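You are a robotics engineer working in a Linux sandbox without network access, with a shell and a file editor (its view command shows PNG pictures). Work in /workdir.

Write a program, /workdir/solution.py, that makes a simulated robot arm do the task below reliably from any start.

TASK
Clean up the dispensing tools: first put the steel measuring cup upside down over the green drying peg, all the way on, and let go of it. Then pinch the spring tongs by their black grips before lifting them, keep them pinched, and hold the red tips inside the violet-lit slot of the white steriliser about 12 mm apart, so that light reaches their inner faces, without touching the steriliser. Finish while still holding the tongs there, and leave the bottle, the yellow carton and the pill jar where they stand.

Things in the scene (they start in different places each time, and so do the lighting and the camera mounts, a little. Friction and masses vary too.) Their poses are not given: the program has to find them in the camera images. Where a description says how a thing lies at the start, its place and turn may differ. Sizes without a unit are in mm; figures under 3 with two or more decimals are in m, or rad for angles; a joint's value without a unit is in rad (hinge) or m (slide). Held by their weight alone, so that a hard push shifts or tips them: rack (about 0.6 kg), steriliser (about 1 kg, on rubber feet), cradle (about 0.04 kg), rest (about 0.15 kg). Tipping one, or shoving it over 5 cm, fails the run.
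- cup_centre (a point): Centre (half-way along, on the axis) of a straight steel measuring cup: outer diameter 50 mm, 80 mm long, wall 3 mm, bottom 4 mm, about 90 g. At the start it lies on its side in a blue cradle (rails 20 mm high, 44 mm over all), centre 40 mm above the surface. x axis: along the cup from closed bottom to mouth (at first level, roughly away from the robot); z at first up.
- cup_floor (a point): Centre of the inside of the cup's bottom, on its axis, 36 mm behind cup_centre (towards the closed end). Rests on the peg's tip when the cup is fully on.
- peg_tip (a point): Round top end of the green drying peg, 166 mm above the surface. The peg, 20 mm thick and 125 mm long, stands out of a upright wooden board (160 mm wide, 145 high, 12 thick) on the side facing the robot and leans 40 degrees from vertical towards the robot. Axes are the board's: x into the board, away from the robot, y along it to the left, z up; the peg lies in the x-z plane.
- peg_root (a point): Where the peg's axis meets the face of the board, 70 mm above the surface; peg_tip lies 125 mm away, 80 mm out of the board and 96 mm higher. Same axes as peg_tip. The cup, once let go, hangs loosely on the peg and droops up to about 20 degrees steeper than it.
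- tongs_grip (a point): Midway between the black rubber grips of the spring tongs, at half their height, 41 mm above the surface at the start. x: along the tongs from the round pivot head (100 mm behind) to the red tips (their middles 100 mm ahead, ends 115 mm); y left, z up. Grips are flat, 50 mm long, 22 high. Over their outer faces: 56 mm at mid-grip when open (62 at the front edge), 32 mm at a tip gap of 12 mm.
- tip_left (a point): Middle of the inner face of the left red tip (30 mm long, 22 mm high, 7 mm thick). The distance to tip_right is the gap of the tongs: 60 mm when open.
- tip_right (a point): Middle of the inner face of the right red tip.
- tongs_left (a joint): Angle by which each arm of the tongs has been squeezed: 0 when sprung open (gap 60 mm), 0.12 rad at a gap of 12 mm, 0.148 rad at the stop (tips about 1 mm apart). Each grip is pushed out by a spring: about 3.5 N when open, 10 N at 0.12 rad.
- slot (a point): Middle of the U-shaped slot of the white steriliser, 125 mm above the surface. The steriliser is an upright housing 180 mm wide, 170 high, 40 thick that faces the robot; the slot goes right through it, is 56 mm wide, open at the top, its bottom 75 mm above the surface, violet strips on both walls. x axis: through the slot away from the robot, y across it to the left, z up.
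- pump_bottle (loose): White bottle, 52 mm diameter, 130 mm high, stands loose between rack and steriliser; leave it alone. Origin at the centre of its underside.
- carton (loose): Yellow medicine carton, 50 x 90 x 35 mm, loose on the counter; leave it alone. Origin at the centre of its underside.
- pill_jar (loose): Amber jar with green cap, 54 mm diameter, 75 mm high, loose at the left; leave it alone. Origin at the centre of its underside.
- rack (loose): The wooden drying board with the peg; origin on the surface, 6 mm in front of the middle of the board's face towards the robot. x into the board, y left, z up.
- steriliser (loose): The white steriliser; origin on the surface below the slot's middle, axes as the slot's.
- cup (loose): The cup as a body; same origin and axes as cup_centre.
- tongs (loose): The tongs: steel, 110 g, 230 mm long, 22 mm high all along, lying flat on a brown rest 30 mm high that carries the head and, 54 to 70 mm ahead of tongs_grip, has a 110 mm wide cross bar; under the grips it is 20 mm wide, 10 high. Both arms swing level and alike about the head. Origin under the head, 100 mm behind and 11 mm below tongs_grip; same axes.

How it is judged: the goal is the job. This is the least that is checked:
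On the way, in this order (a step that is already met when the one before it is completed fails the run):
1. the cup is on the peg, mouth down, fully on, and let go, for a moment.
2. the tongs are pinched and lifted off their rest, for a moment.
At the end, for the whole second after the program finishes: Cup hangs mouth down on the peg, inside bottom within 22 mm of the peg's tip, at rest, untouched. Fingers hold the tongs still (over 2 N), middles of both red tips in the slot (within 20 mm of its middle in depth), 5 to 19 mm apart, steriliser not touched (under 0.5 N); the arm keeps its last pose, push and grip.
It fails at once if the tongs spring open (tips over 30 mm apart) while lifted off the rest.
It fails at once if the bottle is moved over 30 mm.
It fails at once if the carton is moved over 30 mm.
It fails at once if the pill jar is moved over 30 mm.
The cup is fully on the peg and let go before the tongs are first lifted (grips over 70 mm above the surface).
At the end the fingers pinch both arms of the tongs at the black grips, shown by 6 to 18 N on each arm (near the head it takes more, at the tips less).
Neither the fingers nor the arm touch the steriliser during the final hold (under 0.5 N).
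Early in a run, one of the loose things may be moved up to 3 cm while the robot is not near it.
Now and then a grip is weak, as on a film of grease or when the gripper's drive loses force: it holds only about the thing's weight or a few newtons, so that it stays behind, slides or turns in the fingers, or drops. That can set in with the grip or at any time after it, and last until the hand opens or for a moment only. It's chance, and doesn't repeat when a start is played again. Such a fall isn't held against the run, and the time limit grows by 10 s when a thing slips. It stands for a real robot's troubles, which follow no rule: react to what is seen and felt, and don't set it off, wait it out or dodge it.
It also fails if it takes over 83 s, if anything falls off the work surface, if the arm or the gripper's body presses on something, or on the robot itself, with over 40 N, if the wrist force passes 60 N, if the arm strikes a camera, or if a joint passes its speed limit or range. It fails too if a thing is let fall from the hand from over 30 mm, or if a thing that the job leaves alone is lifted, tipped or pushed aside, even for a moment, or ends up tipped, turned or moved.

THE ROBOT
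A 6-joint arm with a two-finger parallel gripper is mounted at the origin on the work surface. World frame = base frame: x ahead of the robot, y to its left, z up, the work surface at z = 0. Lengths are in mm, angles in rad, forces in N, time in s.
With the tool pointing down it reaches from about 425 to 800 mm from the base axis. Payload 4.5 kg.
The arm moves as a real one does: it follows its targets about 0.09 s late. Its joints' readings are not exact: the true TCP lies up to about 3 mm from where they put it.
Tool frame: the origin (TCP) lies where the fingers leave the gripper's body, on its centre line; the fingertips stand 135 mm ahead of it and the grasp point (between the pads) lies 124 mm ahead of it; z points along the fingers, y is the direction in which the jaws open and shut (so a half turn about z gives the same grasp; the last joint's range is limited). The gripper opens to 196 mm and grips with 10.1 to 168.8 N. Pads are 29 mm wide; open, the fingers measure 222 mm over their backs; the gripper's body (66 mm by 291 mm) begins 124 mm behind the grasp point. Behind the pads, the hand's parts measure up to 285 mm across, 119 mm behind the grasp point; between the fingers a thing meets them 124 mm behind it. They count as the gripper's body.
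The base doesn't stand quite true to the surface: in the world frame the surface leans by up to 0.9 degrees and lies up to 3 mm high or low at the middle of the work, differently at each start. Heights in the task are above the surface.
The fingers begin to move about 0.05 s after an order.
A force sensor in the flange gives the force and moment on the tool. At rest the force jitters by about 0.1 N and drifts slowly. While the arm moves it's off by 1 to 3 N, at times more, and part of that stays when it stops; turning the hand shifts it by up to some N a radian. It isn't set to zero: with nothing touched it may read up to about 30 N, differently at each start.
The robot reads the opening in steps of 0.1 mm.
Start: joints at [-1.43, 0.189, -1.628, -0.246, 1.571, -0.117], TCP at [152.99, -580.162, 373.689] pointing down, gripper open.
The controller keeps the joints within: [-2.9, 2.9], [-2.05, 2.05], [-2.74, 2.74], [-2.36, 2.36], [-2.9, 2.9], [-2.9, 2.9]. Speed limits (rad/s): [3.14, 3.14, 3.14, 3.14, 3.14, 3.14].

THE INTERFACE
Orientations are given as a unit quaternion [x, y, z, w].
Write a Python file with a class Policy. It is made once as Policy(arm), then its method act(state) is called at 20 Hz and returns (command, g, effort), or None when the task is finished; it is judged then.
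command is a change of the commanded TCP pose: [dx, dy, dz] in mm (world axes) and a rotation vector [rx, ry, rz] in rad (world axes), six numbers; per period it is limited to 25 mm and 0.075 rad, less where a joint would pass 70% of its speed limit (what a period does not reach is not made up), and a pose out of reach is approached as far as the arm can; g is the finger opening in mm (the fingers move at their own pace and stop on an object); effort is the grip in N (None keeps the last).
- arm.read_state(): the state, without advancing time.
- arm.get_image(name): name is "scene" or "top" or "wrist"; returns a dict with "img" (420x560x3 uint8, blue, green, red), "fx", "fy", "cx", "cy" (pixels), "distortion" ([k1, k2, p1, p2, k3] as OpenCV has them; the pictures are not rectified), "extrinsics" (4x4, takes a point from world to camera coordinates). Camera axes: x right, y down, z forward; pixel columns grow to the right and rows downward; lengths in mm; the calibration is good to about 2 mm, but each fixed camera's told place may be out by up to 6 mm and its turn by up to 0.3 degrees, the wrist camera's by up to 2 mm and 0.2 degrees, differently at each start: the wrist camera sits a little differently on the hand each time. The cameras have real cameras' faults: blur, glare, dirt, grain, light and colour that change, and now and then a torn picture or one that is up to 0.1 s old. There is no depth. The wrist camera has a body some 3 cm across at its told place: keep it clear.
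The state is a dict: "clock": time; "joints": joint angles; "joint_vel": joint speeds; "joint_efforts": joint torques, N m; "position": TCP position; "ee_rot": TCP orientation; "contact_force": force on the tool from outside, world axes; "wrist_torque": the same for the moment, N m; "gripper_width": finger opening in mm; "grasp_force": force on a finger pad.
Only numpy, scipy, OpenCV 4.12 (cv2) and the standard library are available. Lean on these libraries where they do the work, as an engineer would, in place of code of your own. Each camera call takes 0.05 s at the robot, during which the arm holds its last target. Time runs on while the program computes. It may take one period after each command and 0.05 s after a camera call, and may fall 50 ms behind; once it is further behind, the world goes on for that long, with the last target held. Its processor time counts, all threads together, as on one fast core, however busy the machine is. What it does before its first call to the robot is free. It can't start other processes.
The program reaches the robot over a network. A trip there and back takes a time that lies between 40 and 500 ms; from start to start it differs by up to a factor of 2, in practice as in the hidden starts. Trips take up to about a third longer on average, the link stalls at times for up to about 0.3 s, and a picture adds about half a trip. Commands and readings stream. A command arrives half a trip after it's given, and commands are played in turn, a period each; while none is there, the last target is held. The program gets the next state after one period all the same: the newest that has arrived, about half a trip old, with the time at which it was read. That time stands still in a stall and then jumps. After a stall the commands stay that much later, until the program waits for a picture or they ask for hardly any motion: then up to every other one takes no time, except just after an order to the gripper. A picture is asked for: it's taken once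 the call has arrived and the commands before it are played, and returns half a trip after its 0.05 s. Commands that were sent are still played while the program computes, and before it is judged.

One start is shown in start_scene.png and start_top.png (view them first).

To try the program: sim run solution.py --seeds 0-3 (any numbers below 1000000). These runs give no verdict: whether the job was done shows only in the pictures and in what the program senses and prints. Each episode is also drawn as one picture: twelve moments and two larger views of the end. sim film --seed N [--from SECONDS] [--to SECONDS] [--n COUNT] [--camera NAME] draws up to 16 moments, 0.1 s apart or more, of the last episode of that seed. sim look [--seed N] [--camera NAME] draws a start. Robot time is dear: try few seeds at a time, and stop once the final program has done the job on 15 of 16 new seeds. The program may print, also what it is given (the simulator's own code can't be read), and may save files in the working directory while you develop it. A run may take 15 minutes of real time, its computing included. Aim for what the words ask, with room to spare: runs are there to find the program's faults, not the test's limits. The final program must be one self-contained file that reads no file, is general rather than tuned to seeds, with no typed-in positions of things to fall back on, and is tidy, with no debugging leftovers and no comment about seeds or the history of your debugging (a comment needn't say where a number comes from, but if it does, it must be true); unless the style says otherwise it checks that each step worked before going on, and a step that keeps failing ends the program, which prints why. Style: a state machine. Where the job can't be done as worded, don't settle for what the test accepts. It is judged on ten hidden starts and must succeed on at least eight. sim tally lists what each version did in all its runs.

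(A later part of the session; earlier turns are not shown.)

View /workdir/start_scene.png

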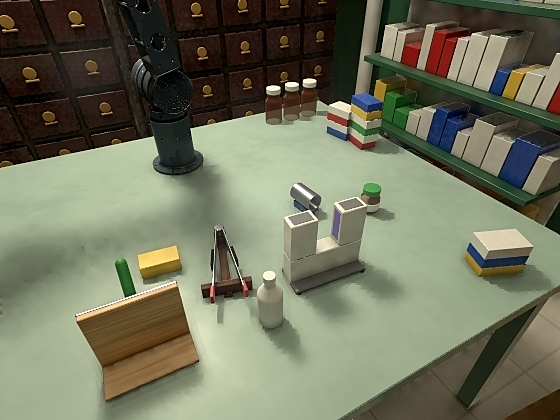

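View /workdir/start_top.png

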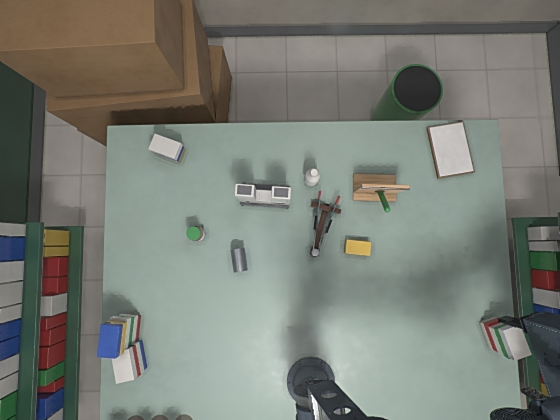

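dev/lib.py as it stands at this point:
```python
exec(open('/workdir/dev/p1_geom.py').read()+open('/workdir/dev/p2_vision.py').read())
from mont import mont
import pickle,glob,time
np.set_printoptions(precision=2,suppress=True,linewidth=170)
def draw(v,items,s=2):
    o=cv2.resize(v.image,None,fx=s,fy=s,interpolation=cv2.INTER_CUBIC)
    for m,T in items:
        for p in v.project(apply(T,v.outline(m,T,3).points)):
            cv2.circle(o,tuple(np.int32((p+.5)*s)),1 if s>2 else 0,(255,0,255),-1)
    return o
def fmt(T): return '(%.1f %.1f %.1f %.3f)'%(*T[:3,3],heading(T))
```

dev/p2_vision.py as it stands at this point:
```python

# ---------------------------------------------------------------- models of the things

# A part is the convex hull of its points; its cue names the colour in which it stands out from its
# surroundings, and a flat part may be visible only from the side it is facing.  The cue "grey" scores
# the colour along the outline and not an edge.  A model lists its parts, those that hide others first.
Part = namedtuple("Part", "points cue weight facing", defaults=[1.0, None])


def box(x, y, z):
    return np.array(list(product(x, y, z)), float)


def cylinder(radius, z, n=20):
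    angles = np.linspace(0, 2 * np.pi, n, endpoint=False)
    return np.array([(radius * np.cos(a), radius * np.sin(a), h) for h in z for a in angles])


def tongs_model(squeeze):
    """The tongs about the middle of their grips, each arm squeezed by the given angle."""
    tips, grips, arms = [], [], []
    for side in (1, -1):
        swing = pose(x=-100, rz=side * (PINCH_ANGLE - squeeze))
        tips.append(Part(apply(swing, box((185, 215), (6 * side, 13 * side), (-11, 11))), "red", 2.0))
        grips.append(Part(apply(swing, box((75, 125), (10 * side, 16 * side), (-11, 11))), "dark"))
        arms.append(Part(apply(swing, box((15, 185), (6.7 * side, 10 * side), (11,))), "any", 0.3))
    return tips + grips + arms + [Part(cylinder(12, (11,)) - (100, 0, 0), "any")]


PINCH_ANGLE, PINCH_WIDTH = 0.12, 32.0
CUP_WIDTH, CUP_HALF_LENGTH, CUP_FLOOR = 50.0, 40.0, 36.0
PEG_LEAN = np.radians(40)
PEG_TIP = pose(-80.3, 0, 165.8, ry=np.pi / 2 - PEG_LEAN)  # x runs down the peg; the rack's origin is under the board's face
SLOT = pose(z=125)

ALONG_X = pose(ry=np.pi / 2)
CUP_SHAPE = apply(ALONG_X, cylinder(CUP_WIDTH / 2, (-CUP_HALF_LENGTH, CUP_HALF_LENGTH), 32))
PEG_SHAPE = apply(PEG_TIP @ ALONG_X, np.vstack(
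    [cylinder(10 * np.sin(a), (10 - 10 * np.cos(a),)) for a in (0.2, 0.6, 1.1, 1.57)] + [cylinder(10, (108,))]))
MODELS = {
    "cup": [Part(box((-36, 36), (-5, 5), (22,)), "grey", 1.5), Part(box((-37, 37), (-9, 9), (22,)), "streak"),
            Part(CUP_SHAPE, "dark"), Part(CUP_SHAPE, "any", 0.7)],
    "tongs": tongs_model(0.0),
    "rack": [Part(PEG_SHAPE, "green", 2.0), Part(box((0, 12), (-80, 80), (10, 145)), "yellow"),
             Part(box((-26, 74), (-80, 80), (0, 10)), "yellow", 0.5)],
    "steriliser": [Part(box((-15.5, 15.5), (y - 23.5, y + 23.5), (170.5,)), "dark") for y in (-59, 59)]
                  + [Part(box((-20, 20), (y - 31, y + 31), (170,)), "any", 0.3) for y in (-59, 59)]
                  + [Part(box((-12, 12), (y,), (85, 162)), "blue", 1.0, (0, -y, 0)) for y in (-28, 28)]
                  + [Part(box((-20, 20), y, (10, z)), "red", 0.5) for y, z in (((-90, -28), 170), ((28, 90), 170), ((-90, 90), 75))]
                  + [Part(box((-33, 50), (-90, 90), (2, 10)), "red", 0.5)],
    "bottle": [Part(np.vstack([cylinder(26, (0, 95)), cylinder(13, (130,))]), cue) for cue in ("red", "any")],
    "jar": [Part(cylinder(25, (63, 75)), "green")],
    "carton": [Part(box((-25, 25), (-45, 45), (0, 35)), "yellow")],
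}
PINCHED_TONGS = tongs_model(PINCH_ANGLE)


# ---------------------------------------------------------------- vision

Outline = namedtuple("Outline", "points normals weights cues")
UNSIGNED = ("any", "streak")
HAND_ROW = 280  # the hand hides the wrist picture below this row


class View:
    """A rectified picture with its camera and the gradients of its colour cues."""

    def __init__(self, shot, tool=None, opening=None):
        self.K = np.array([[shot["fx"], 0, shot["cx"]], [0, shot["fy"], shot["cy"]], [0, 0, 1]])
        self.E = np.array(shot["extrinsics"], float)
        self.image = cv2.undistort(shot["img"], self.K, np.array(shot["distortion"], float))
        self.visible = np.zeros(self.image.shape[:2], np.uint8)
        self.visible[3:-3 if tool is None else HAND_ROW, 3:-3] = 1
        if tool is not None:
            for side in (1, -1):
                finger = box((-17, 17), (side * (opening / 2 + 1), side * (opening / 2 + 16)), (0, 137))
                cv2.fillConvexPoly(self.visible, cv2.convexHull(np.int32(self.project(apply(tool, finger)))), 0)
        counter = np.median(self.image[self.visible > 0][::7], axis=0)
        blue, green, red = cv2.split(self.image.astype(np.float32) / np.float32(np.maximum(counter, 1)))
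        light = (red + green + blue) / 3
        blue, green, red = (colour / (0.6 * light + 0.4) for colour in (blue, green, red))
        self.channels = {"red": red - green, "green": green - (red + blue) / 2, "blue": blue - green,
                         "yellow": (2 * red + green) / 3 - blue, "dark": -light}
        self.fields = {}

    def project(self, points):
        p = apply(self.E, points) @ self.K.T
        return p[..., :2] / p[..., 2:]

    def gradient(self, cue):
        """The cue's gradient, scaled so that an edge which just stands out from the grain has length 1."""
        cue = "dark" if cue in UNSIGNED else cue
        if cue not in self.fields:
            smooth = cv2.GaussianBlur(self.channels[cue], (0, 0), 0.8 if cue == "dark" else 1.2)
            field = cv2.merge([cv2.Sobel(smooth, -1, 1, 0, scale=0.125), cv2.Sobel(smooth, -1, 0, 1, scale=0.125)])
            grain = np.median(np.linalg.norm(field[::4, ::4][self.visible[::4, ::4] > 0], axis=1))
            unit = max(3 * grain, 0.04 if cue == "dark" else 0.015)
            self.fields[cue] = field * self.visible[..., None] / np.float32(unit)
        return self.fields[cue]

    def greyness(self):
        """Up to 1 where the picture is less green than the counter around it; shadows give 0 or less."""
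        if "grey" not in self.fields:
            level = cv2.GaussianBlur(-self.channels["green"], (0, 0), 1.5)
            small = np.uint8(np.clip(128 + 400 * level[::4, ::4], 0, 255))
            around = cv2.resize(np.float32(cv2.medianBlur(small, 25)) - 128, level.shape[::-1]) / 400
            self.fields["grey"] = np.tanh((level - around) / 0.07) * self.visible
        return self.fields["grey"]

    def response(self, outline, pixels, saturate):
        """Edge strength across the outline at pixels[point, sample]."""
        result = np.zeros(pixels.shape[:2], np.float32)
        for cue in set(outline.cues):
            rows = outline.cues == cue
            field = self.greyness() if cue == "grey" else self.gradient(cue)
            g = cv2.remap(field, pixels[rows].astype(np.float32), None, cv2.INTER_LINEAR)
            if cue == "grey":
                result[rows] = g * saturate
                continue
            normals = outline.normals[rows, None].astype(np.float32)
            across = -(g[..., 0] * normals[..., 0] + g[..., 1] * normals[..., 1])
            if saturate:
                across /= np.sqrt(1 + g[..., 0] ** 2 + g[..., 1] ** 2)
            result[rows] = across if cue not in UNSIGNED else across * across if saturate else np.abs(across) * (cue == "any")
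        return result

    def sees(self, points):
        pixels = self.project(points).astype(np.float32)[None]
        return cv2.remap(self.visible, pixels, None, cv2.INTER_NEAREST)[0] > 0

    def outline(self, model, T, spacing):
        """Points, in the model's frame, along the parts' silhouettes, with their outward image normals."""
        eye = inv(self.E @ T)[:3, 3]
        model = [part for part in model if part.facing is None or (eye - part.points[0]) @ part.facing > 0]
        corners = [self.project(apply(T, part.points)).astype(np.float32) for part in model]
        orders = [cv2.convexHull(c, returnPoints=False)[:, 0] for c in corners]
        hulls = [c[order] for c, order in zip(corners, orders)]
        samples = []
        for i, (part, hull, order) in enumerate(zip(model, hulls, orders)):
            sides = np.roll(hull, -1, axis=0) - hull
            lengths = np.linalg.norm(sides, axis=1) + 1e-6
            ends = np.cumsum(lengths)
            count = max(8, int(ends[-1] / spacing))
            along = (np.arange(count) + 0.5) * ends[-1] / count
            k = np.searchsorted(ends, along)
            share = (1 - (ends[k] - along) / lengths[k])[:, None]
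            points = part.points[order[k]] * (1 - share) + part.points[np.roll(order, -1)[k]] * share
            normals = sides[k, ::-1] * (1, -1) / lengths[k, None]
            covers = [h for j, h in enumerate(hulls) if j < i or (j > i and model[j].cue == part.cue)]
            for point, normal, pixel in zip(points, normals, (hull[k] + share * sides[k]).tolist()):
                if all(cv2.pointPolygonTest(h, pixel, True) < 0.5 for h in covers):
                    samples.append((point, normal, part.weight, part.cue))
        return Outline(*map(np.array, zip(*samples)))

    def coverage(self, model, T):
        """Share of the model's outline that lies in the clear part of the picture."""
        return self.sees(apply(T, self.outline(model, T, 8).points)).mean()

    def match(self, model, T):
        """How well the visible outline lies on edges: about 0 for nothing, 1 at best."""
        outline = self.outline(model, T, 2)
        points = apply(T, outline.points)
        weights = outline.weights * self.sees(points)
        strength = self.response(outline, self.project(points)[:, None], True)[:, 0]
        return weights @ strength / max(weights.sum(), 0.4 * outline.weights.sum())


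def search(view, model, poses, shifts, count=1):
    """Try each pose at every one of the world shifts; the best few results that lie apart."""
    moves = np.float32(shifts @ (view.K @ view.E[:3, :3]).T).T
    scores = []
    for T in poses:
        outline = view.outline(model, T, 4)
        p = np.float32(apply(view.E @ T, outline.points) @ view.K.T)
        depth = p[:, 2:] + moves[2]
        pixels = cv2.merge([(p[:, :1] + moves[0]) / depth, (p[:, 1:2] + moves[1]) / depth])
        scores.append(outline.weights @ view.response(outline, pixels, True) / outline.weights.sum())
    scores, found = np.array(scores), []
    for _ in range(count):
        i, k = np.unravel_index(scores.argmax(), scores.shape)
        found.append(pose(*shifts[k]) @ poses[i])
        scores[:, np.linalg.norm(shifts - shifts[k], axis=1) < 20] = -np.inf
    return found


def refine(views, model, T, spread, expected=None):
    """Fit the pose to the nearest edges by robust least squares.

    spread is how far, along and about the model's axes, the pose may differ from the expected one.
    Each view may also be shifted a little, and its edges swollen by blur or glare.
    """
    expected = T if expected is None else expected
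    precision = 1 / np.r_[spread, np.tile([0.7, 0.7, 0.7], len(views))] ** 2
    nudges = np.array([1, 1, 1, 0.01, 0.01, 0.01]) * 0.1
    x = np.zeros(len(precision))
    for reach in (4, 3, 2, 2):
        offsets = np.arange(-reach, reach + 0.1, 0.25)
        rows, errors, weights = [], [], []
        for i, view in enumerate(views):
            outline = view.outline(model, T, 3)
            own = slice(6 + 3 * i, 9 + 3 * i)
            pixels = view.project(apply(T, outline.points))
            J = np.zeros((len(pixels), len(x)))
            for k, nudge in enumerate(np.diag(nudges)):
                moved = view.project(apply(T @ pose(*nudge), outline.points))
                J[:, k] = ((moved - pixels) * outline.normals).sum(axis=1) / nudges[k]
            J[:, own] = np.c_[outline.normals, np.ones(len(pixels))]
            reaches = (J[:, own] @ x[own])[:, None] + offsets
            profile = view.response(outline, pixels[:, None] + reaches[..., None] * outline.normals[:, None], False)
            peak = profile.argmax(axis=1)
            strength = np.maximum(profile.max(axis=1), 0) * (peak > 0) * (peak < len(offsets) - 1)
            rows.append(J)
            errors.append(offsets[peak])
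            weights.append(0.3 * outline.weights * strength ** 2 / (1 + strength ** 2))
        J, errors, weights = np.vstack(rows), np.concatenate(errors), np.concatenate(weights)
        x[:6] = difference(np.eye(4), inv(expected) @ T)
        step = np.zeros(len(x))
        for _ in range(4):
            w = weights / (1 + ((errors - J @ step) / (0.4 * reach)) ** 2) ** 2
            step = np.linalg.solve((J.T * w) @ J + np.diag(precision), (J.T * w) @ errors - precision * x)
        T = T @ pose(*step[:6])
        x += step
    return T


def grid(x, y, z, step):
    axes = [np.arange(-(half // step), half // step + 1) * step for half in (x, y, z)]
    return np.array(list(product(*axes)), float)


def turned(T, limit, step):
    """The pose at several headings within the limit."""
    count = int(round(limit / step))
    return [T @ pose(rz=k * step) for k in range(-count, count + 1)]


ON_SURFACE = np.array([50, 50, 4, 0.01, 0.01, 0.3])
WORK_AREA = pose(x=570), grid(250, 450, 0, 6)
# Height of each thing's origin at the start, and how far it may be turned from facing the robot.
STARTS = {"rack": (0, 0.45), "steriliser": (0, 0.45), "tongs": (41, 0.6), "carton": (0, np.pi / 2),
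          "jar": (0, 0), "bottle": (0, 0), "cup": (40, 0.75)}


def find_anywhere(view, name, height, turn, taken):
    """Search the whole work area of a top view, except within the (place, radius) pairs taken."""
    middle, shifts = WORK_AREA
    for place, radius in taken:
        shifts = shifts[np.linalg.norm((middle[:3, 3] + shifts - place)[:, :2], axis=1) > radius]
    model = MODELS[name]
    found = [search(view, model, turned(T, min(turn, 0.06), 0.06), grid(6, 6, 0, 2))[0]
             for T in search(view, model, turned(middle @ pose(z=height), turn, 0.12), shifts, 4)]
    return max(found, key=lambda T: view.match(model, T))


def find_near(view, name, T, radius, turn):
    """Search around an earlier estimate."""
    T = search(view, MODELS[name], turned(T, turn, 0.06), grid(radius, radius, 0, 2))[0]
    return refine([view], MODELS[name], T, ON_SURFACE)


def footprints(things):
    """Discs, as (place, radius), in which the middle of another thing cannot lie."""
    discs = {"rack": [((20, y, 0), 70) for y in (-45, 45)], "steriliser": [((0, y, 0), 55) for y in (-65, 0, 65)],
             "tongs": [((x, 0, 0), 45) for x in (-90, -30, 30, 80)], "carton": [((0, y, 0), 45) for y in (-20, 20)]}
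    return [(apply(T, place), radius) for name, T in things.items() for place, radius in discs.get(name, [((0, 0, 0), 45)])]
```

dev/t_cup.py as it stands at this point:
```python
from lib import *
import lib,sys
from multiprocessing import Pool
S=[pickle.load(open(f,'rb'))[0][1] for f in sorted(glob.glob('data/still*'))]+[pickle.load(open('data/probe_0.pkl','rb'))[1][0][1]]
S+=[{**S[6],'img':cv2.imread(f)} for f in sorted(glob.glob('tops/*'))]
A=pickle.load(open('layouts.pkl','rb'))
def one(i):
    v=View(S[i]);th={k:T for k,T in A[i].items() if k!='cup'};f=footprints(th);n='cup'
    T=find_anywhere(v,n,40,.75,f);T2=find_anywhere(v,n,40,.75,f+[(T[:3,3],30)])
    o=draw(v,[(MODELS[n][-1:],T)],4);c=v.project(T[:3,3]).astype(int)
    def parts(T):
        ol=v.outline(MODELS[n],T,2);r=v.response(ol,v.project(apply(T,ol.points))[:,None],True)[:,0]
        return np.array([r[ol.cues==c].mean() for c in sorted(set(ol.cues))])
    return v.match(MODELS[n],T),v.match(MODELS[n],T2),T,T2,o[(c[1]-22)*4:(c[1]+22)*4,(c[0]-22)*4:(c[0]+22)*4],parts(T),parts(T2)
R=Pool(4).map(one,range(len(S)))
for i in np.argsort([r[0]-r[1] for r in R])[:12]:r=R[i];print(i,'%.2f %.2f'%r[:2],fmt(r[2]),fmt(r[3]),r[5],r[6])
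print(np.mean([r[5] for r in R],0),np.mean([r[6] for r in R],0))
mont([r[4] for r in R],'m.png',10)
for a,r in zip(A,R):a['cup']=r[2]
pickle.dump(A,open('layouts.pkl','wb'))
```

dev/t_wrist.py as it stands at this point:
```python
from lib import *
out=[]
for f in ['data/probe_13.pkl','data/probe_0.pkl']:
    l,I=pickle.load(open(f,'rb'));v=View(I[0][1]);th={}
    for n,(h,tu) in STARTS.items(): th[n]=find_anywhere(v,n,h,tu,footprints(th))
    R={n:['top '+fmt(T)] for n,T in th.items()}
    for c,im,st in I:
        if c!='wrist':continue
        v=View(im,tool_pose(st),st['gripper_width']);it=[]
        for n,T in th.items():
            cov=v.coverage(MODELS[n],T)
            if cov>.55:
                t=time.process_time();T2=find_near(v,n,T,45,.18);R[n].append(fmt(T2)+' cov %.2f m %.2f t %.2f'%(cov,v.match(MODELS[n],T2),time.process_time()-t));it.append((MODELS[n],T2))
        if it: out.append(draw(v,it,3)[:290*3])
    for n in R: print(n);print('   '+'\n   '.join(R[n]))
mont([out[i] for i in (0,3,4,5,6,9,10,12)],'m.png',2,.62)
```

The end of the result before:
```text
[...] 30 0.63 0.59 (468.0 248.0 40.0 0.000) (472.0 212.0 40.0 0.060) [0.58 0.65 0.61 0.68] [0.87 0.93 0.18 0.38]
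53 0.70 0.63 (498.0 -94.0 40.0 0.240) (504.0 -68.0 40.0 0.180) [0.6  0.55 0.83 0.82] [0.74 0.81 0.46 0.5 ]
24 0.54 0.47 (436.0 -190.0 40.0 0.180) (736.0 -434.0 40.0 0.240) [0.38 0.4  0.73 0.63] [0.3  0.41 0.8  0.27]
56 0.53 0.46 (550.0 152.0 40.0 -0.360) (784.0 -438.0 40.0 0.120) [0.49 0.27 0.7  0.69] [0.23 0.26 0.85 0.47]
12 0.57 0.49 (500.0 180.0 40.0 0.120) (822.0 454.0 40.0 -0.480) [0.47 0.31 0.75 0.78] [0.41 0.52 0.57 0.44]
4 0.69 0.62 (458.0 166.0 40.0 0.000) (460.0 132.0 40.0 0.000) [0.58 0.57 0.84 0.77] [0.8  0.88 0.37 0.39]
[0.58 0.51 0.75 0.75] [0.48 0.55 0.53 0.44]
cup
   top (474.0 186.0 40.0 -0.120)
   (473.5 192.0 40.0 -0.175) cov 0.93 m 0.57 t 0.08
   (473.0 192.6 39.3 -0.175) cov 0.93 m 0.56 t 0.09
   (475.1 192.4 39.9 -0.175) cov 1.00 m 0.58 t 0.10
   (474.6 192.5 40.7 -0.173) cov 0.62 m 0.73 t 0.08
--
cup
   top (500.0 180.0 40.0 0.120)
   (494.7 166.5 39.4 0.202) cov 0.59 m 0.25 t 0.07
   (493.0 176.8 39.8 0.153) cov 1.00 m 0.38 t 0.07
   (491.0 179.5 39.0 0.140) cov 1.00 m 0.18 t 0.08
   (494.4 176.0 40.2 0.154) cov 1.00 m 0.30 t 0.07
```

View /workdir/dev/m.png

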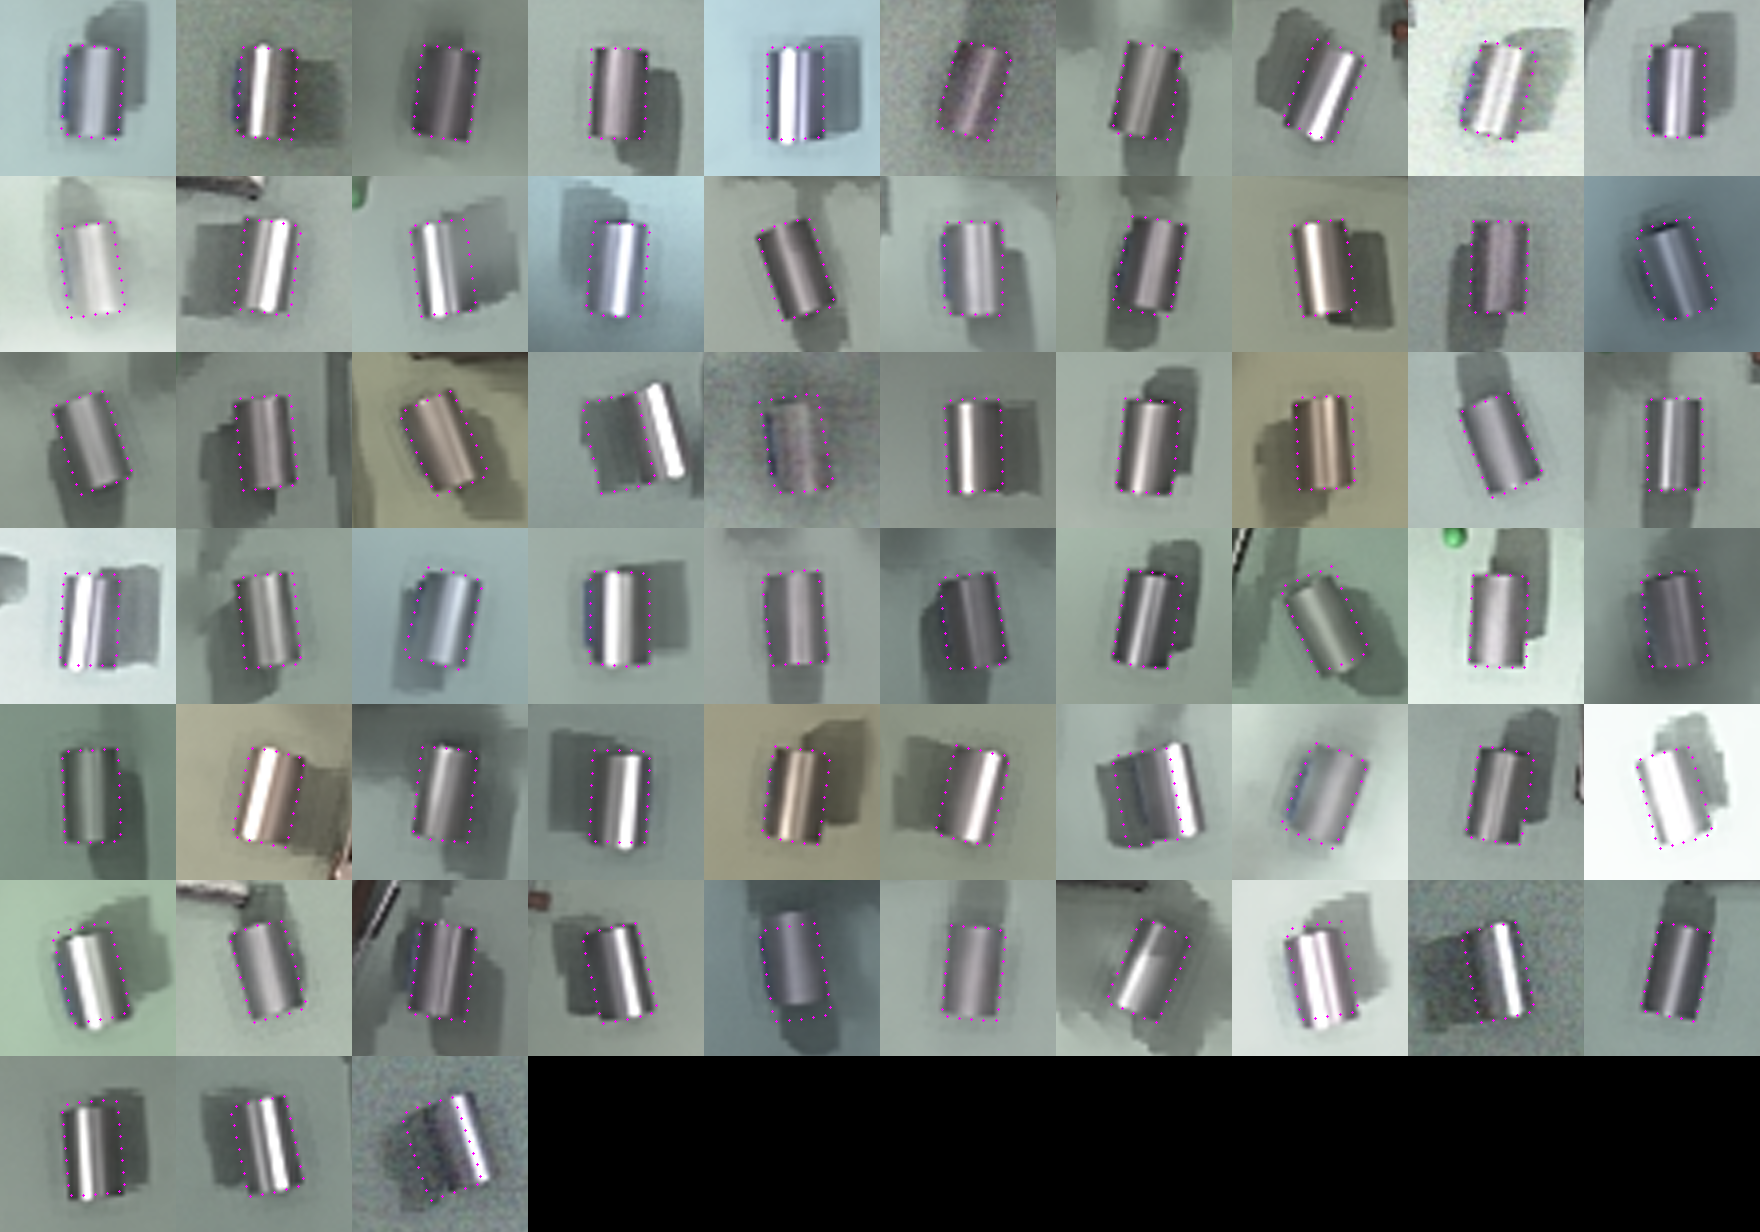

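```bash
cd /workdir/dev; python3 - <<'E'
s=open('p2_vision.py').read()
s=s.replace('''"grey", 1.5), Part(box((-37, 37), (-9, 9), (22,)), "streak"),
            Part(CUP_SHAPE, "dark"), Part(CUP_SHAPE, "any", 0.7)],''','''"grey", 1.5), Part(box((-37, 37), (-9, 9), (22,)), "streak"),
            Part(CUP_SHAPE, "dark", 0.4), Part(CUP_SHAPE, "any"),
            ],''').replace('''"any"),
            ],''','''"any")],''')
s=s.replace('''MODELS = {
    "cup": [''','''CUP_MOUTH = Part(apply(ALONG_X, cylinder(22.5, (CUP_HALF_LENGTH,), 32)), "dark", 1.0, (1, 0, -0.1))
MODELS = {
    "cup": [CUP_MOUTH, ''')
s=s.replace("def search(view, model","def search(views, model")
a=s.index("    moves = np.float32(shifts @");b=s.index("    for _ in range(count):")
s=s[:a]+'''    scores, found = np.zeros((len(poses), len(shifts))), []
    for view, (i, T) in product(views, enumerate(poses)):
        outline = view.outline(model, T, 4)
        moves = np.float32(shifts @ (view.K @ view.E[:3, :3]).T).T
        p = np.float32(apply(view.E @ T, outline.points) @ view.K.T)
        depth = p[:, 2:] + moves[2]
        pixels = cv2.merge([(p[:, :1] + moves[0]) / depth, (p[:, 1:2] + moves[1]) / depth])
        scores[i] += outline.weights @ view.response(outline, pixels, True) / outline.weights.sum()
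'''+s[b:]
s=s.replace("search(view, ","search([view], ")
a=s.index("def find_near");b=s.index("def footprints")
s=s[:a]+'''def find_near(views, name, T, radius, turn, spread=ON_SURFACE):
    """Search around an earlier estimate."""
    found = search(views, MODELS[name], turned(T, turn, 0.06), grid(radius, radius, 0, 2.5))[0]
    return refine(views, MODELS[name], found, spread)


'''+s[b:]
open('p2_vision.py','w').write(s)
E
sed -i 's/find_near(v,/find_near([v],/' t_wrist.py
cat > p3_plan.py <<'E'

# ---------------------------------------------------------------- clearance and planning

def block(x, y, z, step=12):
    """Points filling a box."""
    return box(*(np.linspace(lo, hi, int(np.ceil((hi - lo) / step)) + 1) for lo, hi in (x, y, z)))


def tube(radius, lo, hi):
    return cylinder(radius, np.linspace(lo, hi, int((hi - lo) / 10) + 2), 14)


SOLIDS = {
    "cup": apply(ALONG_X, tube(25, -40, 40)),
    "cradle": block((-30, 30), (-22, 22), (-30, -20)),
    "tongs": np.vstack([apply(pose(x=-100, rz=side * PINCH_ANGLE), block((-12, 215), (14 * side,) * 2, (-11, 11)))
                        for side in (1, -1)]),
    "rest": np.vstack([block((54, 70), (-55, 55), (-23, -11)), block((-112, -75), (-15, 15), (-23, -11))]),
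    "rack": np.vstack([block((-5, 12), (-80, 80), (10, 145), 17), block((-26, 74), (-80, 80), (10, 10), 17),
                       apply(PEG_TIP @ ALONG_X, tube(10, 0, 120))]),
    "steriliser": np.vstack([block((-20, 20), y, z, 20) for y, z in
                             (((-90, -28), (90, 170)), ((28, 90), (90, 170)), ((-90, 90), (0, 75)))]),
    "bottle": np.vstack([tube(26, 0, 100), tube(14, 110, 130)]),
    "jar": tube(27, 0, 75),
    "carton": block((-25, 25), (-45, 45), (11, 35)),
}
LOADS = {"cup": box((-40, 40), (-25, 25), (-25, 25)), "tongs": box((-112, 115), (-16, 16), (-11, 11))}
ROOM = 20.0  # clearance beyond which more does not count


class Scene:
    """The given things as obstacles for the hand, its wrist camera and what it carries."""

    def __init__(self, things, without=()):
        self.points = np.vstack([apply(T, SOLIDS[name]) for name, T in things.items() if name not in without])

    def clearance(self, tool, opening, load=None):
        """Smallest gap to any obstacle, at most ROOM; load is the (name, pose in the hand) of a carried thing."""
        hand = [box((-33, 33), (-146, 146), (-115, 5)), box((55, 100), (-45, 0), (-135, -90))]
        hand += [box((-15, 15), (side * opening / 2, side * (opening / 2 + 13)), (5, 135)) for side in (1, -1)]
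        bodies = [(tool, hand)] + ([(tool @ load[1], [LOADS[load[0]]])] if load else [])
        gap = min(ROOM, apply(tool, np.vstack(hand[:2]))[:, 2].min() - 10)
        for T, boxes in bodies:
            points = apply(inv(T), self.points).T.copy()
            for corners in boxes:
                beyond = np.maximum(corners.min(axis=0)[:, None] - points, points - corners.max(axis=0)[:, None])
                gap = min(gap, np.sqrt((np.maximum(beyond, 0) ** 2).sum(axis=0).min()))
        return gap

    def route(self, start, goal, opening, load=None):
        """Poses to pass on the way to the goal: the shortest detour that keeps clear, else the clearest."""
        needed = min(15, self.clearance(start, opening, load) - 1, self.clearance(goal, opening, load) - 1)
        best = -np.inf, [goal]
        for back, up in ((0, 0), (60, 0), (0, 50), (60, 50), (0, 110), (60, 110), (0, 190)):
            height = min(start[2, 3], goal[2, 3]) + up
            vias = [pose(x=-shift, z=max(0, height - T[2, 3])) @ T for T, shift in ((start, back), (goal, 0))]
            stops = [via for via, T in zip(vias, (start, goal)) if not np.allclose(via, T)] + [goal]
            if min(map(joint_margin, stops)) < 0.02:
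                continue
            gap = min(self.clearance(T, opening, load) for A, B in zip([start] + stops, stops)
                      for T in map(swing(A, B), np.linspace(0, 1, 3 + int(np.linalg.norm(B[:3, 3] - A[:3, 3]) / 25))))
            if gap >= needed:
                return stops
            best = max(best, (gap, stops), key=lambda option: option[0])
        return best[1]


def swing(A, B):
    """The path from A to B that is straight in joint space, as a function of the share gone."""
    qa, qb = inverse(A), inverse(B)
    return lambda share: forward(qa + share * (qb - qa))


def line(A, B):
    return lambda share: blend(A, B, share)


def rating(scene, stops):
    """Merit, at most 1, of (tool pose, opening) stops by their joint margin and clearance; 0 or less if unusable."""
    margin = min(joint_margin(T) for T, _ in stops)
    if margin < 0.03:
        return -1.0
    return np.sqrt(min(1, margin / 0.2) * max(0, min(scene.clearance(T, opening) for T, opening in stops)) / ROOM)


def viewpoint(T, x, height):
    """A reachable pose, pointing down, near the place x ahead of a thing."""
    for shift in (0, 20, -20, 40, -40, 70, -70, 110, -110, 160, -160):
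        place = apply(T, (x, 0, 0))
        place[:2] *= 1 + shift / np.linalg.norm(place[:2])
        tool = pose(place[0], place[1], height, rz=np.clip(heading(T), -0.6, 0.6)) @ DOWN
        if joint_margin(tool) > 0.1:
            return tool
    return None


Grasp = namedtuple("Grasp", "tool opening")
HOVER = pose(z=-60)  # from a grasp back to where its approach begins
CUP_LIFT, TONGS_LIFT = pose(z=60), pose(z=75)
CUP_STANDOFF, CUP_SEATED, CUP_RELEASE_OPENING = -65.0, CUP_FLOOR - 2, 100.0
TONGS_STANDOFF, TONGS_INSERTED = -165.0, -100.0


def grasp_at(T, tilt, depth, along=0.0):
    """Tool pose for gripping a thing across its y axis, with the fingers tilted towards its x axis."""
    return T @ pose(x=along, ry=-tilt) @ DOWN @ pose(z=depth - GRASP_DEPTH)


def tool_at_peg(rack, in_hand, roll, along):
    """Tool pose that puts the cup on the peg's axis, its centre the given way down from the tip."""
    return rack @ PEG_TIP @ pose(x=along, rx=roll) @ inv(in_hand)


def tool_at_slot(steriliser, in_hand, along):
    """Tool pose that holds the tongs level in line with the slot, their grips the given way from its middle."""
    return steriliser @ SLOT @ pose(x=along) @ inv(in_hand)


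def plan_hanging(scene, rack, in_hand):
    """The merit and the best roll about the peg for hanging up a cup that lies so in the hand."""
    best = -np.inf, 0.0
    for roll in np.radians([0, 15, -15, 30, -30, 45, -45, 60, -60]):
        penalty = 0.3 * abs(roll)
        if 1 - penalty <= best[0]:
            break
        seated = tool_at_peg(rack, in_hand, roll, CUP_SEATED)
        stops = [(tool_at_peg(rack, in_hand, roll, CUP_STANDOFF), CUP_WIDTH),
                 (seated, CUP_RELEASE_OPENING), (seated @ HOVER, CUP_RELEASE_OPENING)]
        best = max(best, (rating(scene, stops) * (1 - penalty), roll))
    return best


def approach_stops(grasp, lift):
    return [(blend(grasp.tool, grasp.tool @ HOVER, share), grasp.opening) for share in (0, 0.5, 1)] + [
        (lift @ grasp.tool, grasp.opening)]


def plan_cup_grasp(things):
    """The grasp whose tilt best suits both the pick and the peg; None if there is none."""
    cup, scene = things["cup"], Scene(things, without=("cup", "cradle"))
    best = 0.0, None
    for tilt in np.radians(range(-10, 50, 5)):
        tool = grasp_at(cup, tilt, 3)
        pick, opening = max((rating(scene, approach_stops(Grasp(tool, opening), CUP_LIFT)) * factor, opening)
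                            for opening, factor in ((78, 1), (66, 0.9)))
        if pick > best[0]:
            merit = pick * plan_hanging(scene, things["rack"], inv(tool) @ cup)[0] * (1 - 0.1 * abs(tilt - 0.35))
            best = max(best, (merit, Grasp(tool, opening)), key=lambda option: option[0])
    return best[1]


def plan_tongs_grasp(things):
    """The clearest grasp on the black grips from which the slot can be reached; None if there is none."""
    tongs, scene = things["tongs"], Scene(things, without=("tongs",))
    best = 0.0, None
    for tilt, along, (opening, depth) in product(np.radians([0, 8, -8, 16, -16, 24, -24, 32, -32]), (0, -8),
                                                 ((84, 4), (72, 4), (72, -3))):
        factor = 1 - 0.3 * abs(tilt) + 0.01 * along - 0.005 * (84 - opening) - 0.02 * (4 - depth)
        if factor <= best[0]:
            continue
        tool = grasp_at(tongs, tilt, depth, along)
        lowest = apply(tool, box((-15, 15), (0,), (135,)))[:, 2].min()
        grasp = Grasp(tool @ pose(z=min(0, lowest - 4)), opening)
        slot_stops = [(tool_at_slot(things["steriliser"], inv(grasp.tool) @ tongs, x), PINCH_WIDTH)
                      for x in (TONGS_STANDOFF, TONGS_INSERTED)]
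        merit = factor * rating(scene, approach_stops(grasp, TONGS_LIFT) + slot_stops)
        best = max(best, (merit, grasp), key=lambda option: option[0])
    return best[1]

E
sed -i "s#open('/workdir/dev/p2_vision.py').read())#open('/workdir/dev/p2_vision.py').read()+open('/workdir/dev/p3_plan.py').read())#" lib.py
cat > t_plan.py <<'E'
from lib import *
A=pickle.load(open('layouts.pkl','rb'))
for i,th in enumerate(A):
    th['cradle']=th['cup'];th['rest']=th['tongs'];t=time.process_time()
    g=plan_cup_grasp(th);o='%d cup r%.0f rack r%.0f'%(i,np.hypot(*th['cup'][:2,3]),np.hypot(*th['rack'][:2,3]))
    tilt=lambda T,g:np.degrees(np.arcsin(T[:3,0]@g.tool[:3,2]))
    sc=Scene(th,('cup','cradle'))
    if g:
        ih=inv(g.tool)@th['cup'];m,roll=plan_hanging(sc,th['rack'],ih);se=tool_at_peg(th['rack'],ih,roll,34);st=approach_stops(g,CUP_LIFT)
        o+=' tilt %.0f op %d jm %.2f cl %.0f | roll %.0f jm %.2f cl %.0f'%(tilt(th['cup'],g),g.opening,min(joint_margin(s[0]) for s in st),min(sc.clearance(*s) for s in st),np.degrees(roll),min(joint_margin(se),joint_margin(se@HOVER)),sc.clearance(se,100))
        o+=' via %d'%len(sc.route(CUP_LIFT@g.tool,tool_at_peg(th['rack'],ih,roll,-65),50,('cup',ih)))
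    else:o+=' NONE'
    t1=time.process_time()-t
    th['cup']=th['rack']@PEG_TIP@pose(ry=.25)@pose(x=36);g=plan_tongs_grasp(th);sc=Scene(th,('tongs',))
    if g:
        ih=inv(g.tool)@th['tongs'];st=approach_stops(g,TONGS_LIFT);a=tool_at_slot(th['steriliser'],ih,-165)
        o+=' || tilt %.0f op %d z %.0f jm %.2f cl %.0f slot jm %.2f via %d'%(tilt(th['tongs'],g),g.opening,ih[2,3],min(joint_margin(s[0]) for s in st),min(sc.clearance(*s) for s in st),joint_margin(a),len(sc.route(TONGS_LIFT@g.tool,a,32,('tongs',ih))))
    else:o+=' NONE'
    print(o,'%.2f %.2f'%(t1,time.process_time()-t-t1))
E
export OMP_NUM_THREADS=1; python3 t_cup.py;python3 t_plan.py
```

```text
23 0.58 0.51 (432.0 122.0 40.0 0.420) (774.0 -456.0 40.0 0.180) [0.42 0.02 0.79 0.83] [0.39 0.45 0.73 0.45]
30 0.62 0.55 (462.0 248.0 40.0 -0.060) (472.0 212.0 40.0 0.060) [0.57 0.56 0.61 0.74] [0.87 0.93 0.18 0.38]
56 0.56 0.48 (550.0 152.0 40.0 -0.300) (784.0 -438.0 40.0 0.120) [0.49 0.24 0.7  0.65] [0.23 0.26 0.85 0.47]
33 0.66 0.58 (424.0 -228.0 40.0 -0.060) (426.0 -204.0 40.0 0.060) [0.6  0.49 0.74 0.75] [ 0.5  -0.07  0.78  0.78]
46 0.67 0.58 (530.0 -108.0 40.0 0.180) (538.0 -132.0 40.0 0.420) [0.66 0.71 0.67 0.64] [0.46 0.04 0.8  0.75]
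49 0.45 0.36 (454.0 178.0 40.0 0.300) (794.0 -452.0 40.0 0.180) [0.51 0.42 0.2  0.71] [0.42 0.45 0.47 0.07]
61 0.66 0.56 (434.0 128.0 40.0 0.240) (444.0 154.0 40.0 0.180) [0.53 0.27 0.81 0.84] [0.72 0.8  0.35 0.47]
24 0.57 0.46 (432.0 -190.0 40.0 0.180) (744.0 -430.0 40.0 0.180) [0.45 0.28 0.73 0.67] [0.27 0.11 0.82 0.46]
10 0.37 0.26 (492.0 -172.0 40.0 0.060) (516.0 -166.0 40.0 0.180) [0.36 0.06 0.28 0.67] [0.27 0.25 0.15 0.41]
53 0.72 0.61 (498.0 -94.0 40.0 0.240) (504.0 -68.0 40.0 0.180) [0.6  0.55 0.83 0.82] [0.74 0.81 0.46 0.5 ]
37 0.58 0.47 (460.0 -86.0 40.0 0.420) (776.0 -448.0 40.0 0.180) [0.51 0.14 0.68 0.8 ] [0.22 0.3  0.85 0.43]
11 0.55 0.43 (522.0 188.0 40.0 -0.180) (516.0 234.0 40.0 -0.060) [0.44 0.02 0.66 0.83] [0.73 0.84 0.11 0.22]
[0.59 0.44 0.77 0.78] [0.44 0.45 0.58 0.49]
0 cup r525 rack r693 tilt 15 op 78 jm 0.24 cl 20 | roll -15 jm 0.36 cl 20 via 2 || tilt 16 op 84 z 120 jm 0.22 cl 20 slot jm 0.38 via 3 0.12 0.15
1 cup r538 rack r723 tilt 15 op 78 jm 0.28 cl 20 | roll 30 jm 0.34 cl 18 via 3 || tilt -0 op 84 z 120 jm 0.53 cl 20 slot jm 0.61 via 2 0.17 0.03
2 cup r501 rack r684 tilt 15 op 78 jm 0.16 cl 20 | roll 15 jm 0.32 cl 20 via 3 || tilt 8 op 84 z 120 jm 0.47 cl 20 slot jm 0.46 via 3 0.14 0.09
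3 cup r514 rack r684 tilt 15 op 78 jm 0.21 cl 20 | roll -30 jm 0.50 cl 18 via 3 || tilt 0 op 84 z 120 jm 0.51 cl 20 slot jm 0.70 via 1 0.16 0.02
4 cup r485 rack r664 tilt 10 op 78 jm 0.20 cl 20 | roll -30 jm 0.32 cl 17 via 3 || tilt 16 op 72 z 129 jm 0.22 cl 7 slot jm 0.47 via 3 0.18 0.27
5 cup r535 rack r704 tilt 20 op 78 jm 0.15 cl 20 | roll 15 jm 0.21 cl 20 via 3 || tilt -0 op 84 z 120 jm 0.52 cl 20 slot jm 0.57 via 2 0.19 0.03
6 cup r509 rack r675 tilt 15 op 78 jm 0.21 cl 20 | roll -30 jm 0.24 cl 18 via 3 || tilt 16 op 84 z 120 jm 0.26 cl 20 slot jm 0.36 via 1 0.14 0.05
7 cup r531 rack r677 tilt 25 op 78 jm 0.15 cl 20 | roll 0 jm 0.44 cl 20 via 3 || tilt 0 op 84 z 120 jm 0.50 cl 20 slot jm 0.61 via 2 0.14 0.03
8 cup r560 rack r718 tilt 20 op 78 jm 0.23 cl 20 | roll -15 jm 0.19 cl 20 via 3 || tilt 0 op 84 z 120 jm 0.57 cl 20 slot jm 0.62 via 2 0.15 0.03
9 cup r466 rack r663 tilt 5 op 78 jm 0.23 cl 20 | roll 45 jm 0.41 cl 15 via 2 || tilt -0 op 84 z 120 jm 0.47 cl 20 slot jm 0.70 via 2 0.11 0.03
10 cup r521 rack r619 tilt 15 op 78 jm 0.24 cl 20 | roll 0 jm 0.36 cl 20 via 3 || tilt 16 op 84 z 120 jm 0.26 cl 20 slot jm 0.22 via 2 0.19 0.06
11 cup r555 rack r695 tilt 25 op 78 jm 0.21 cl 20 | roll 0 jm 0.32 cl 20 via 3 || tilt 8 op 84 z 120 jm 0.35 cl 19 slot jm 0.56 via 3 0.21 0.12
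12 cup r530 rack r675 tilt 15 op 78 jm 0.24 cl 20 | roll 15 jm 0.24 cl 20 via 3 || tilt -0 op 84 z 120 jm 0.56 cl 20 slot jm 0.70 via 2 0.13 0.03
13 cup r471 rack r688 tilt 10 op 78 jm 0.17 cl 20 | roll -30 jm 0.20 cl 17 via 2 || tilt 8 op 84 z 120 jm 0.33 cl 19 slot jm 0.30 via 2 0.12 0.05
14 cup r552 rack r712 tilt 20 op 78 jm 0.21 cl 20 | roll 15 jm 0.17 cl 20 via 3 || tilt -0 op 84 z 120 jm 0.40 cl 20 slot jm 0.52 via 2 0.16 0.03
15 cup r552 rack r714 tilt 20 op 78 jm 0.23 cl 20 | roll -15 jm 0.33 cl 20 via 3 || tilt -0 op 84 z 120 jm 0.50 cl 20 slot jm 0.57 via 1 0.13 0.01
16 cup r565 rack r701 tilt 20 op 78 jm 0.25 cl 20 | roll 15 jm 0.39 cl 20 via 3 || tilt -0 op 84 z 120 jm 0.61 cl 20 slot jm 0.70 via 1 0.19 0.02
17 cup r545 rack r712 tilt 20 op 78 jm 0.20 cl 20 | roll -15 jm 0.33 cl 20 via 3 || tilt -0 op 84 z 120 jm 0.50 cl 19 slot jm 0.54 via 3 0.20 0.08
18 cup r507 rack r697 tilt 15 op 78 jm 0.19 cl 20 | roll 30 jm 0.38 cl 18 via 3 || tilt 8 op 84 z 120 jm 0.54 cl 20 slot jm 0.58 via 3 0.11 0.08
19 cup r480 rack r696 tilt 10 op 78 jm 0.21 cl 20 | roll 60 jm 0.38 cl 14 via 2 || tilt 16 op 84 z 120 jm 0.22 cl 20 slot jm 0.37 via 1 0.11 0.04
20 cup r529 rack r706 tilt 15 op 78 jm 0.24 cl 20 | roll -30 jm 0.27 cl 18 via 3 || tilt 0 op 84 z 120 jm 0.61 cl 20 slot jm 0.70 via 2 0.15 0.03
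21 cup r510 rack r658 tilt 15 op 78 jm 0.18 cl 20 | roll 15 jm 0.33 cl 20 via 3 || tilt 0 op 84 z 120 jm 0.53 cl 16 slot jm 0.67 via 3 0.12 0.10
22 cup r559 rack r714 tilt 25 op 78 jm 0.26 cl 20 | roll 0 jm 0.20 cl 20 via 3 || tilt 0 op 84 z 120 jm 0.45 cl 20 slot jm 0.63 via 2 0.19 0.02
23 cup r449 rack r665 tilt 10 op 66 jm 0.08 cl 16 | roll 30 jm 0.08 cl 16 via 2 || tilt 16 op 84 z 122 jm 0.11 cl 14 slot jm 0.17 via 1 0.08 0.12
24 cup r472 rack r676 tilt 5 op 78 jm 0.26 cl 20 | roll -30 jm 0.21 cl 16 via 2 || tilt 8 op 84 z 120 jm 0.26 cl 20 slot jm 0.48 via 3 0.07 0.11
25 cup r547 rack r697 tilt 20 op 78 jm 0.20 cl 20 | roll -15 jm 0.17 cl 20 via 3 || tilt -0 op 84 z 120 jm 0.46 cl 20 slot jm 0.70 via 1 0.17 0.02
26 cup r494 rack r694 tilt 15 op 78 jm 0.17 cl 20 | roll -30 jm 0.17 cl 18 via 3 || tilt 0 op 84 z 120 jm 0.46 cl 20 slot jm 0.63 via 2 0.15 0.03
27 cup r515 rack r705 tilt 15 op 78 jm 0.22 cl 20 | roll 30 jm 0.14 cl 18 via 3 || tilt 0 op 84 z 120 jm 0.54 cl 20 slot jm 0.60 via 3 0.12 0.08
28 cup r484 rack r664 tilt 10 op 78 jm 0.19 cl 20 | roll -15 jm 0.15 cl 20 via 3 || tilt 0 op 84 z 120 jm 0.56 cl 20 slot jm 0.64 via 2 0.14 0.03
29 cup r543 rack r709 tilt 20 op 78 jm 0.21 cl 20 | roll 30 jm 0.46 cl 18 via 3 || tilt -0 op 84 z 120 jm 0.58 cl 20 slot jm 0.62 via 3 0.13 0.09
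30 cup r524 rack r691 tilt 15 op 78 jm 0.27 cl 20 | roll -15 jm 0.33 cl 20 via 3 || tilt 0 op 84 z 120 jm 0.56 cl 20 slot jm 0.60 via 3 0.20 0.09
31 cup r523 rack r694 tilt 20 op 78 jm 0.13 cl 20 | roll 30 jm 0.44 cl 18 via 3 || tilt 16 op 84 z 120 jm 0.28 cl 20 slot jm 0.33 via 2 0.14 0.07
32 cup r515 rack r691 tilt 15 op 78 jm 0.20 cl 20 | roll -30 jm 0.40 cl 18 via 2 || tilt 16 op 84 z 122 jm 0.25 cl 20 slot jm 0.27 via 3 0.12 0.20
33 cup r481 rack r710 tilt 10 op 78 jm 0.20 cl 20 | roll -45 jm 0.34 cl 15 via 1 || tilt -0 op 84 z 120 jm 0.61 cl 20 slot jm 0.68 via 3 0.10 0.11
34 cup r537 rack r728 tilt 20 op 78 jm 0.19 cl 20 | roll 30 jm 0.41 cl 18 via 3 || tilt 0 op 84 z 120 jm 0.47 cl 20 slot jm 0.70 via 1 0.20 0.02
35 cup r485 rack r736 tilt 15 op 78 jm 0.12 cl 20 | roll 60 jm 0.36 cl 13 via 2 || tilt -0 op 84 z 120 jm 0.54 cl 20 slot jm 0.67 via 2 0.13 0.03
36 cup r479 rack r656 tilt 15 op 78 jm 0.14 cl 20 | roll 30 jm 0.41 cl 18 via 3 || tilt -0 op 84 z 120 jm 0.54 cl 17 slot jm 0.64 via 1 0.15 0.03
37 cup r468 rack r698 tilt 10 op 78 jm 0.17 cl 20 | roll 60 jm 0.26 cl 14 via 2 || tilt -0 op 84 z 120 jm 0.55 cl 20 slot jm 0.70 via 2 0.09 0.03
38 cup r516 rack r663 tilt 15 op 78 jm 0.21 cl 20 | roll 30 jm 0.24 cl 18 via 3 || tilt 16 op 72 z 129 jm 0.20 cl 5 slot jm 0.28 via 2 0.12 0.21
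39 cup r506 rack r684 tilt 15 op 78 jm 0.20 cl 20 | roll 30 jm 0.33 cl 18 via 3 || tilt 0 op 84 z 120 jm 0.51 cl 18 slot jm 0.70 via 2 0.17 0.04
40 cup r469 rack r698 tilt 5 op 78 jm 0.23 cl 20 | roll 45 jm 0.24 cl 15 via 2 || tilt 8 op 84 z 120 jm 0.43 cl 19 slot jm 0.64 via 2 0.08 0.05
41 cup r532 rack r716 tilt 20 op 78 jm 0.18 cl 20 | roll 30 jm 0.40 cl 18 via 3 || tilt -0 op 84 z 120 jm 0.60 cl 20 slot jm 0.61 via 3 0.15 0.08
42 cup r526 rack r667 tilt 20 op 78 jm 0.16 cl 20 | roll 0 jm 0.23 cl 20 via 3 || tilt -0 op 84 z 120 jm 0.53 cl 20 slot jm 0.70 via 2 0.14 0.03
43 cup r532 rack r715 tilt 25 op 78 jm 0.13 cl 20 | roll 15 jm 0.21 cl 20 via 3 || tilt 0 op 84 z 120 jm 0.49 cl 20 slot jm 0.70 via 2 0.17 0.02
44 cup r465 rack r639 tilt 10 op 78 jm 0.13 cl 20 | roll -30 jm 0.29 cl 17 via 2 || tilt -0 op 84 z 120 jm 0.44 cl 20 slot jm 0.59 via 1 0.09 0.01
45 cup r529 rack r694 tilt 25 op 78 jm 0.17 cl 20 | roll 0 jm 0.32 cl 20 via 3 || tilt 0 op 84 z 120 jm 0.54 cl 19 slot jm 0.70 via 3 0.20 0.08
46 cup r541 rack r715 tilt 20 op 78 jm 0.21 cl 20 | roll -15 jm 0.37 cl 20 via 3 || tilt 0 op 84 z 120 jm 0.70 cl 20 slot jm 0.70 via 2 0.14 0.04
47 cup r476 rack r721 tilt 10 op 78 jm 0.16 cl 20 | roll -30 jm 0.21 cl 17 via 2 || tilt -0 op 84 z 120 jm 0.53 cl 19 slot jm 0.70 via 2 0.08 0.03
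48 cup r479 rack r667 tilt 10 op 66 jm 0.19 cl 19 | roll -45 jm 0.35 cl 15 via 2 || tilt -0 op 84 z 120 jm 0.63 cl 20 slot jm 0.70 via 2 0.12 0.03
49 cup r488 rack r726 tilt 15 op 78 jm 0.11 cl 20 | roll 45 jm 0.20 cl 14 via 2 || tilt 0 op 84 z 120 jm 0.51 cl 20 slot jm 0.70 via 1 0.14 0.02
50 cup r504 rack r709 tilt 20 op 78 jm 0.16 cl 20 | roll 15 jm 0.32 cl 20 via 3 || tilt -0 op 84 z 120 jm 0.45 cl 20 slot jm 0.70 via 1 0.22 0.02
51 cup r532 rack r681 tilt 15 op 78 jm 0.25 cl 20 | roll -15 jm 0.20 cl 20 via 3 || tilt 16 op 84 z 120 jm 0.25 cl 20 slot jm 0.37 via 3 0.23 0.16
52 cup r483 rack r688 tilt 10 op 66 jm 0.18 cl 20 | roll -30 jm 0.28 cl 17 via 2 || tilt -0 op 72 z 120 jm 0.54 cl 16 slot jm 0.70 via 2 0.14 0.09
53 cup r507 rack r675 tilt 15 op 78 jm 0.20 cl 20 | roll -15 jm 0.37 cl 20 via 3 || tilt 0 op 84 z 120 jm 0.45 cl 20 slot jm 0.50 via 2 0.15 0.03
54 cup r498 rack r638 tilt 15 op 78 jm 0.18 cl 20 | roll 0 jm 0.25 cl 20 via 3 || tilt 0 op 84 z 120 jm 0.44 cl 11 slot jm 0.64 via 1 0.16 0.17
55 cup r528 rack r707 tilt 20 op 78 jm 0.19 cl 20 | roll -15 jm 0.21 cl 20 via 3 || tilt -0 op 84 z 120 jm 0.61 cl 20 slot jm 0.52 via 3 0.29 0.09
56 cup r571 rack r662 tilt 20 op 78 jm 0.34 cl 20 | roll 0 jm 0.29 cl 20 via 3 || tilt 8 op 84 z 120 jm 0.35 cl 20 slot jm 0.53 via 2 0.22 0.05
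57 cup r499 rack r703 tilt 10 op 78 jm 0.26 cl 20 | roll -30 jm 0.30 cl 17 via 2 || tilt 0 op 84 z 120 jm 0.66 cl 20 slot jm 0.70 via 2 0.13 0.03
58 cup r474 rack r687 tilt 5 op 78 jm 0.25 cl 20 | roll -45 jm 0.28 cl 15 via 2 || tilt 16 op 84 z 120 jm 0.22 cl 20 slot jm 0.25 via 3 0.11 0.12
59 cup r584 rack r663 tilt 20 op 78 jm 0.40 cl 20 | roll 0 jm 0.30 cl 20 via 3 || tilt 8 op 84 z 120 jm 0.42 cl 20 slot jm 0.39 via 2 0.23 0.04
60 cup r553 rack r643 tilt 20 op 78 jm 0.22 cl 20 | roll 0 jm 0.41 cl 20 via 3 || tilt 16 op 72 z 122 jm 0.10 cl 15 slot jm 0.34 via 1 0.18 0.14
61 cup r452 rack r680 tilt -0 op 78 jm 0.28 cl 20 | roll 60 jm 0.21 cl 15 via 1 || tilt 0 op 84 z 120 jm 0.53 cl 20 slot jm 0.70 via 2 0.06 0.04
62 cup r528 rack r704 tilt 15 op 78 jm 0.23 cl 20 | roll 30 jm 0.18 cl 18 via 3 || tilt -0 op 84 z 120 jm 0.51 cl 20 slot jm 0.70 via 1 0.20 0.02
```

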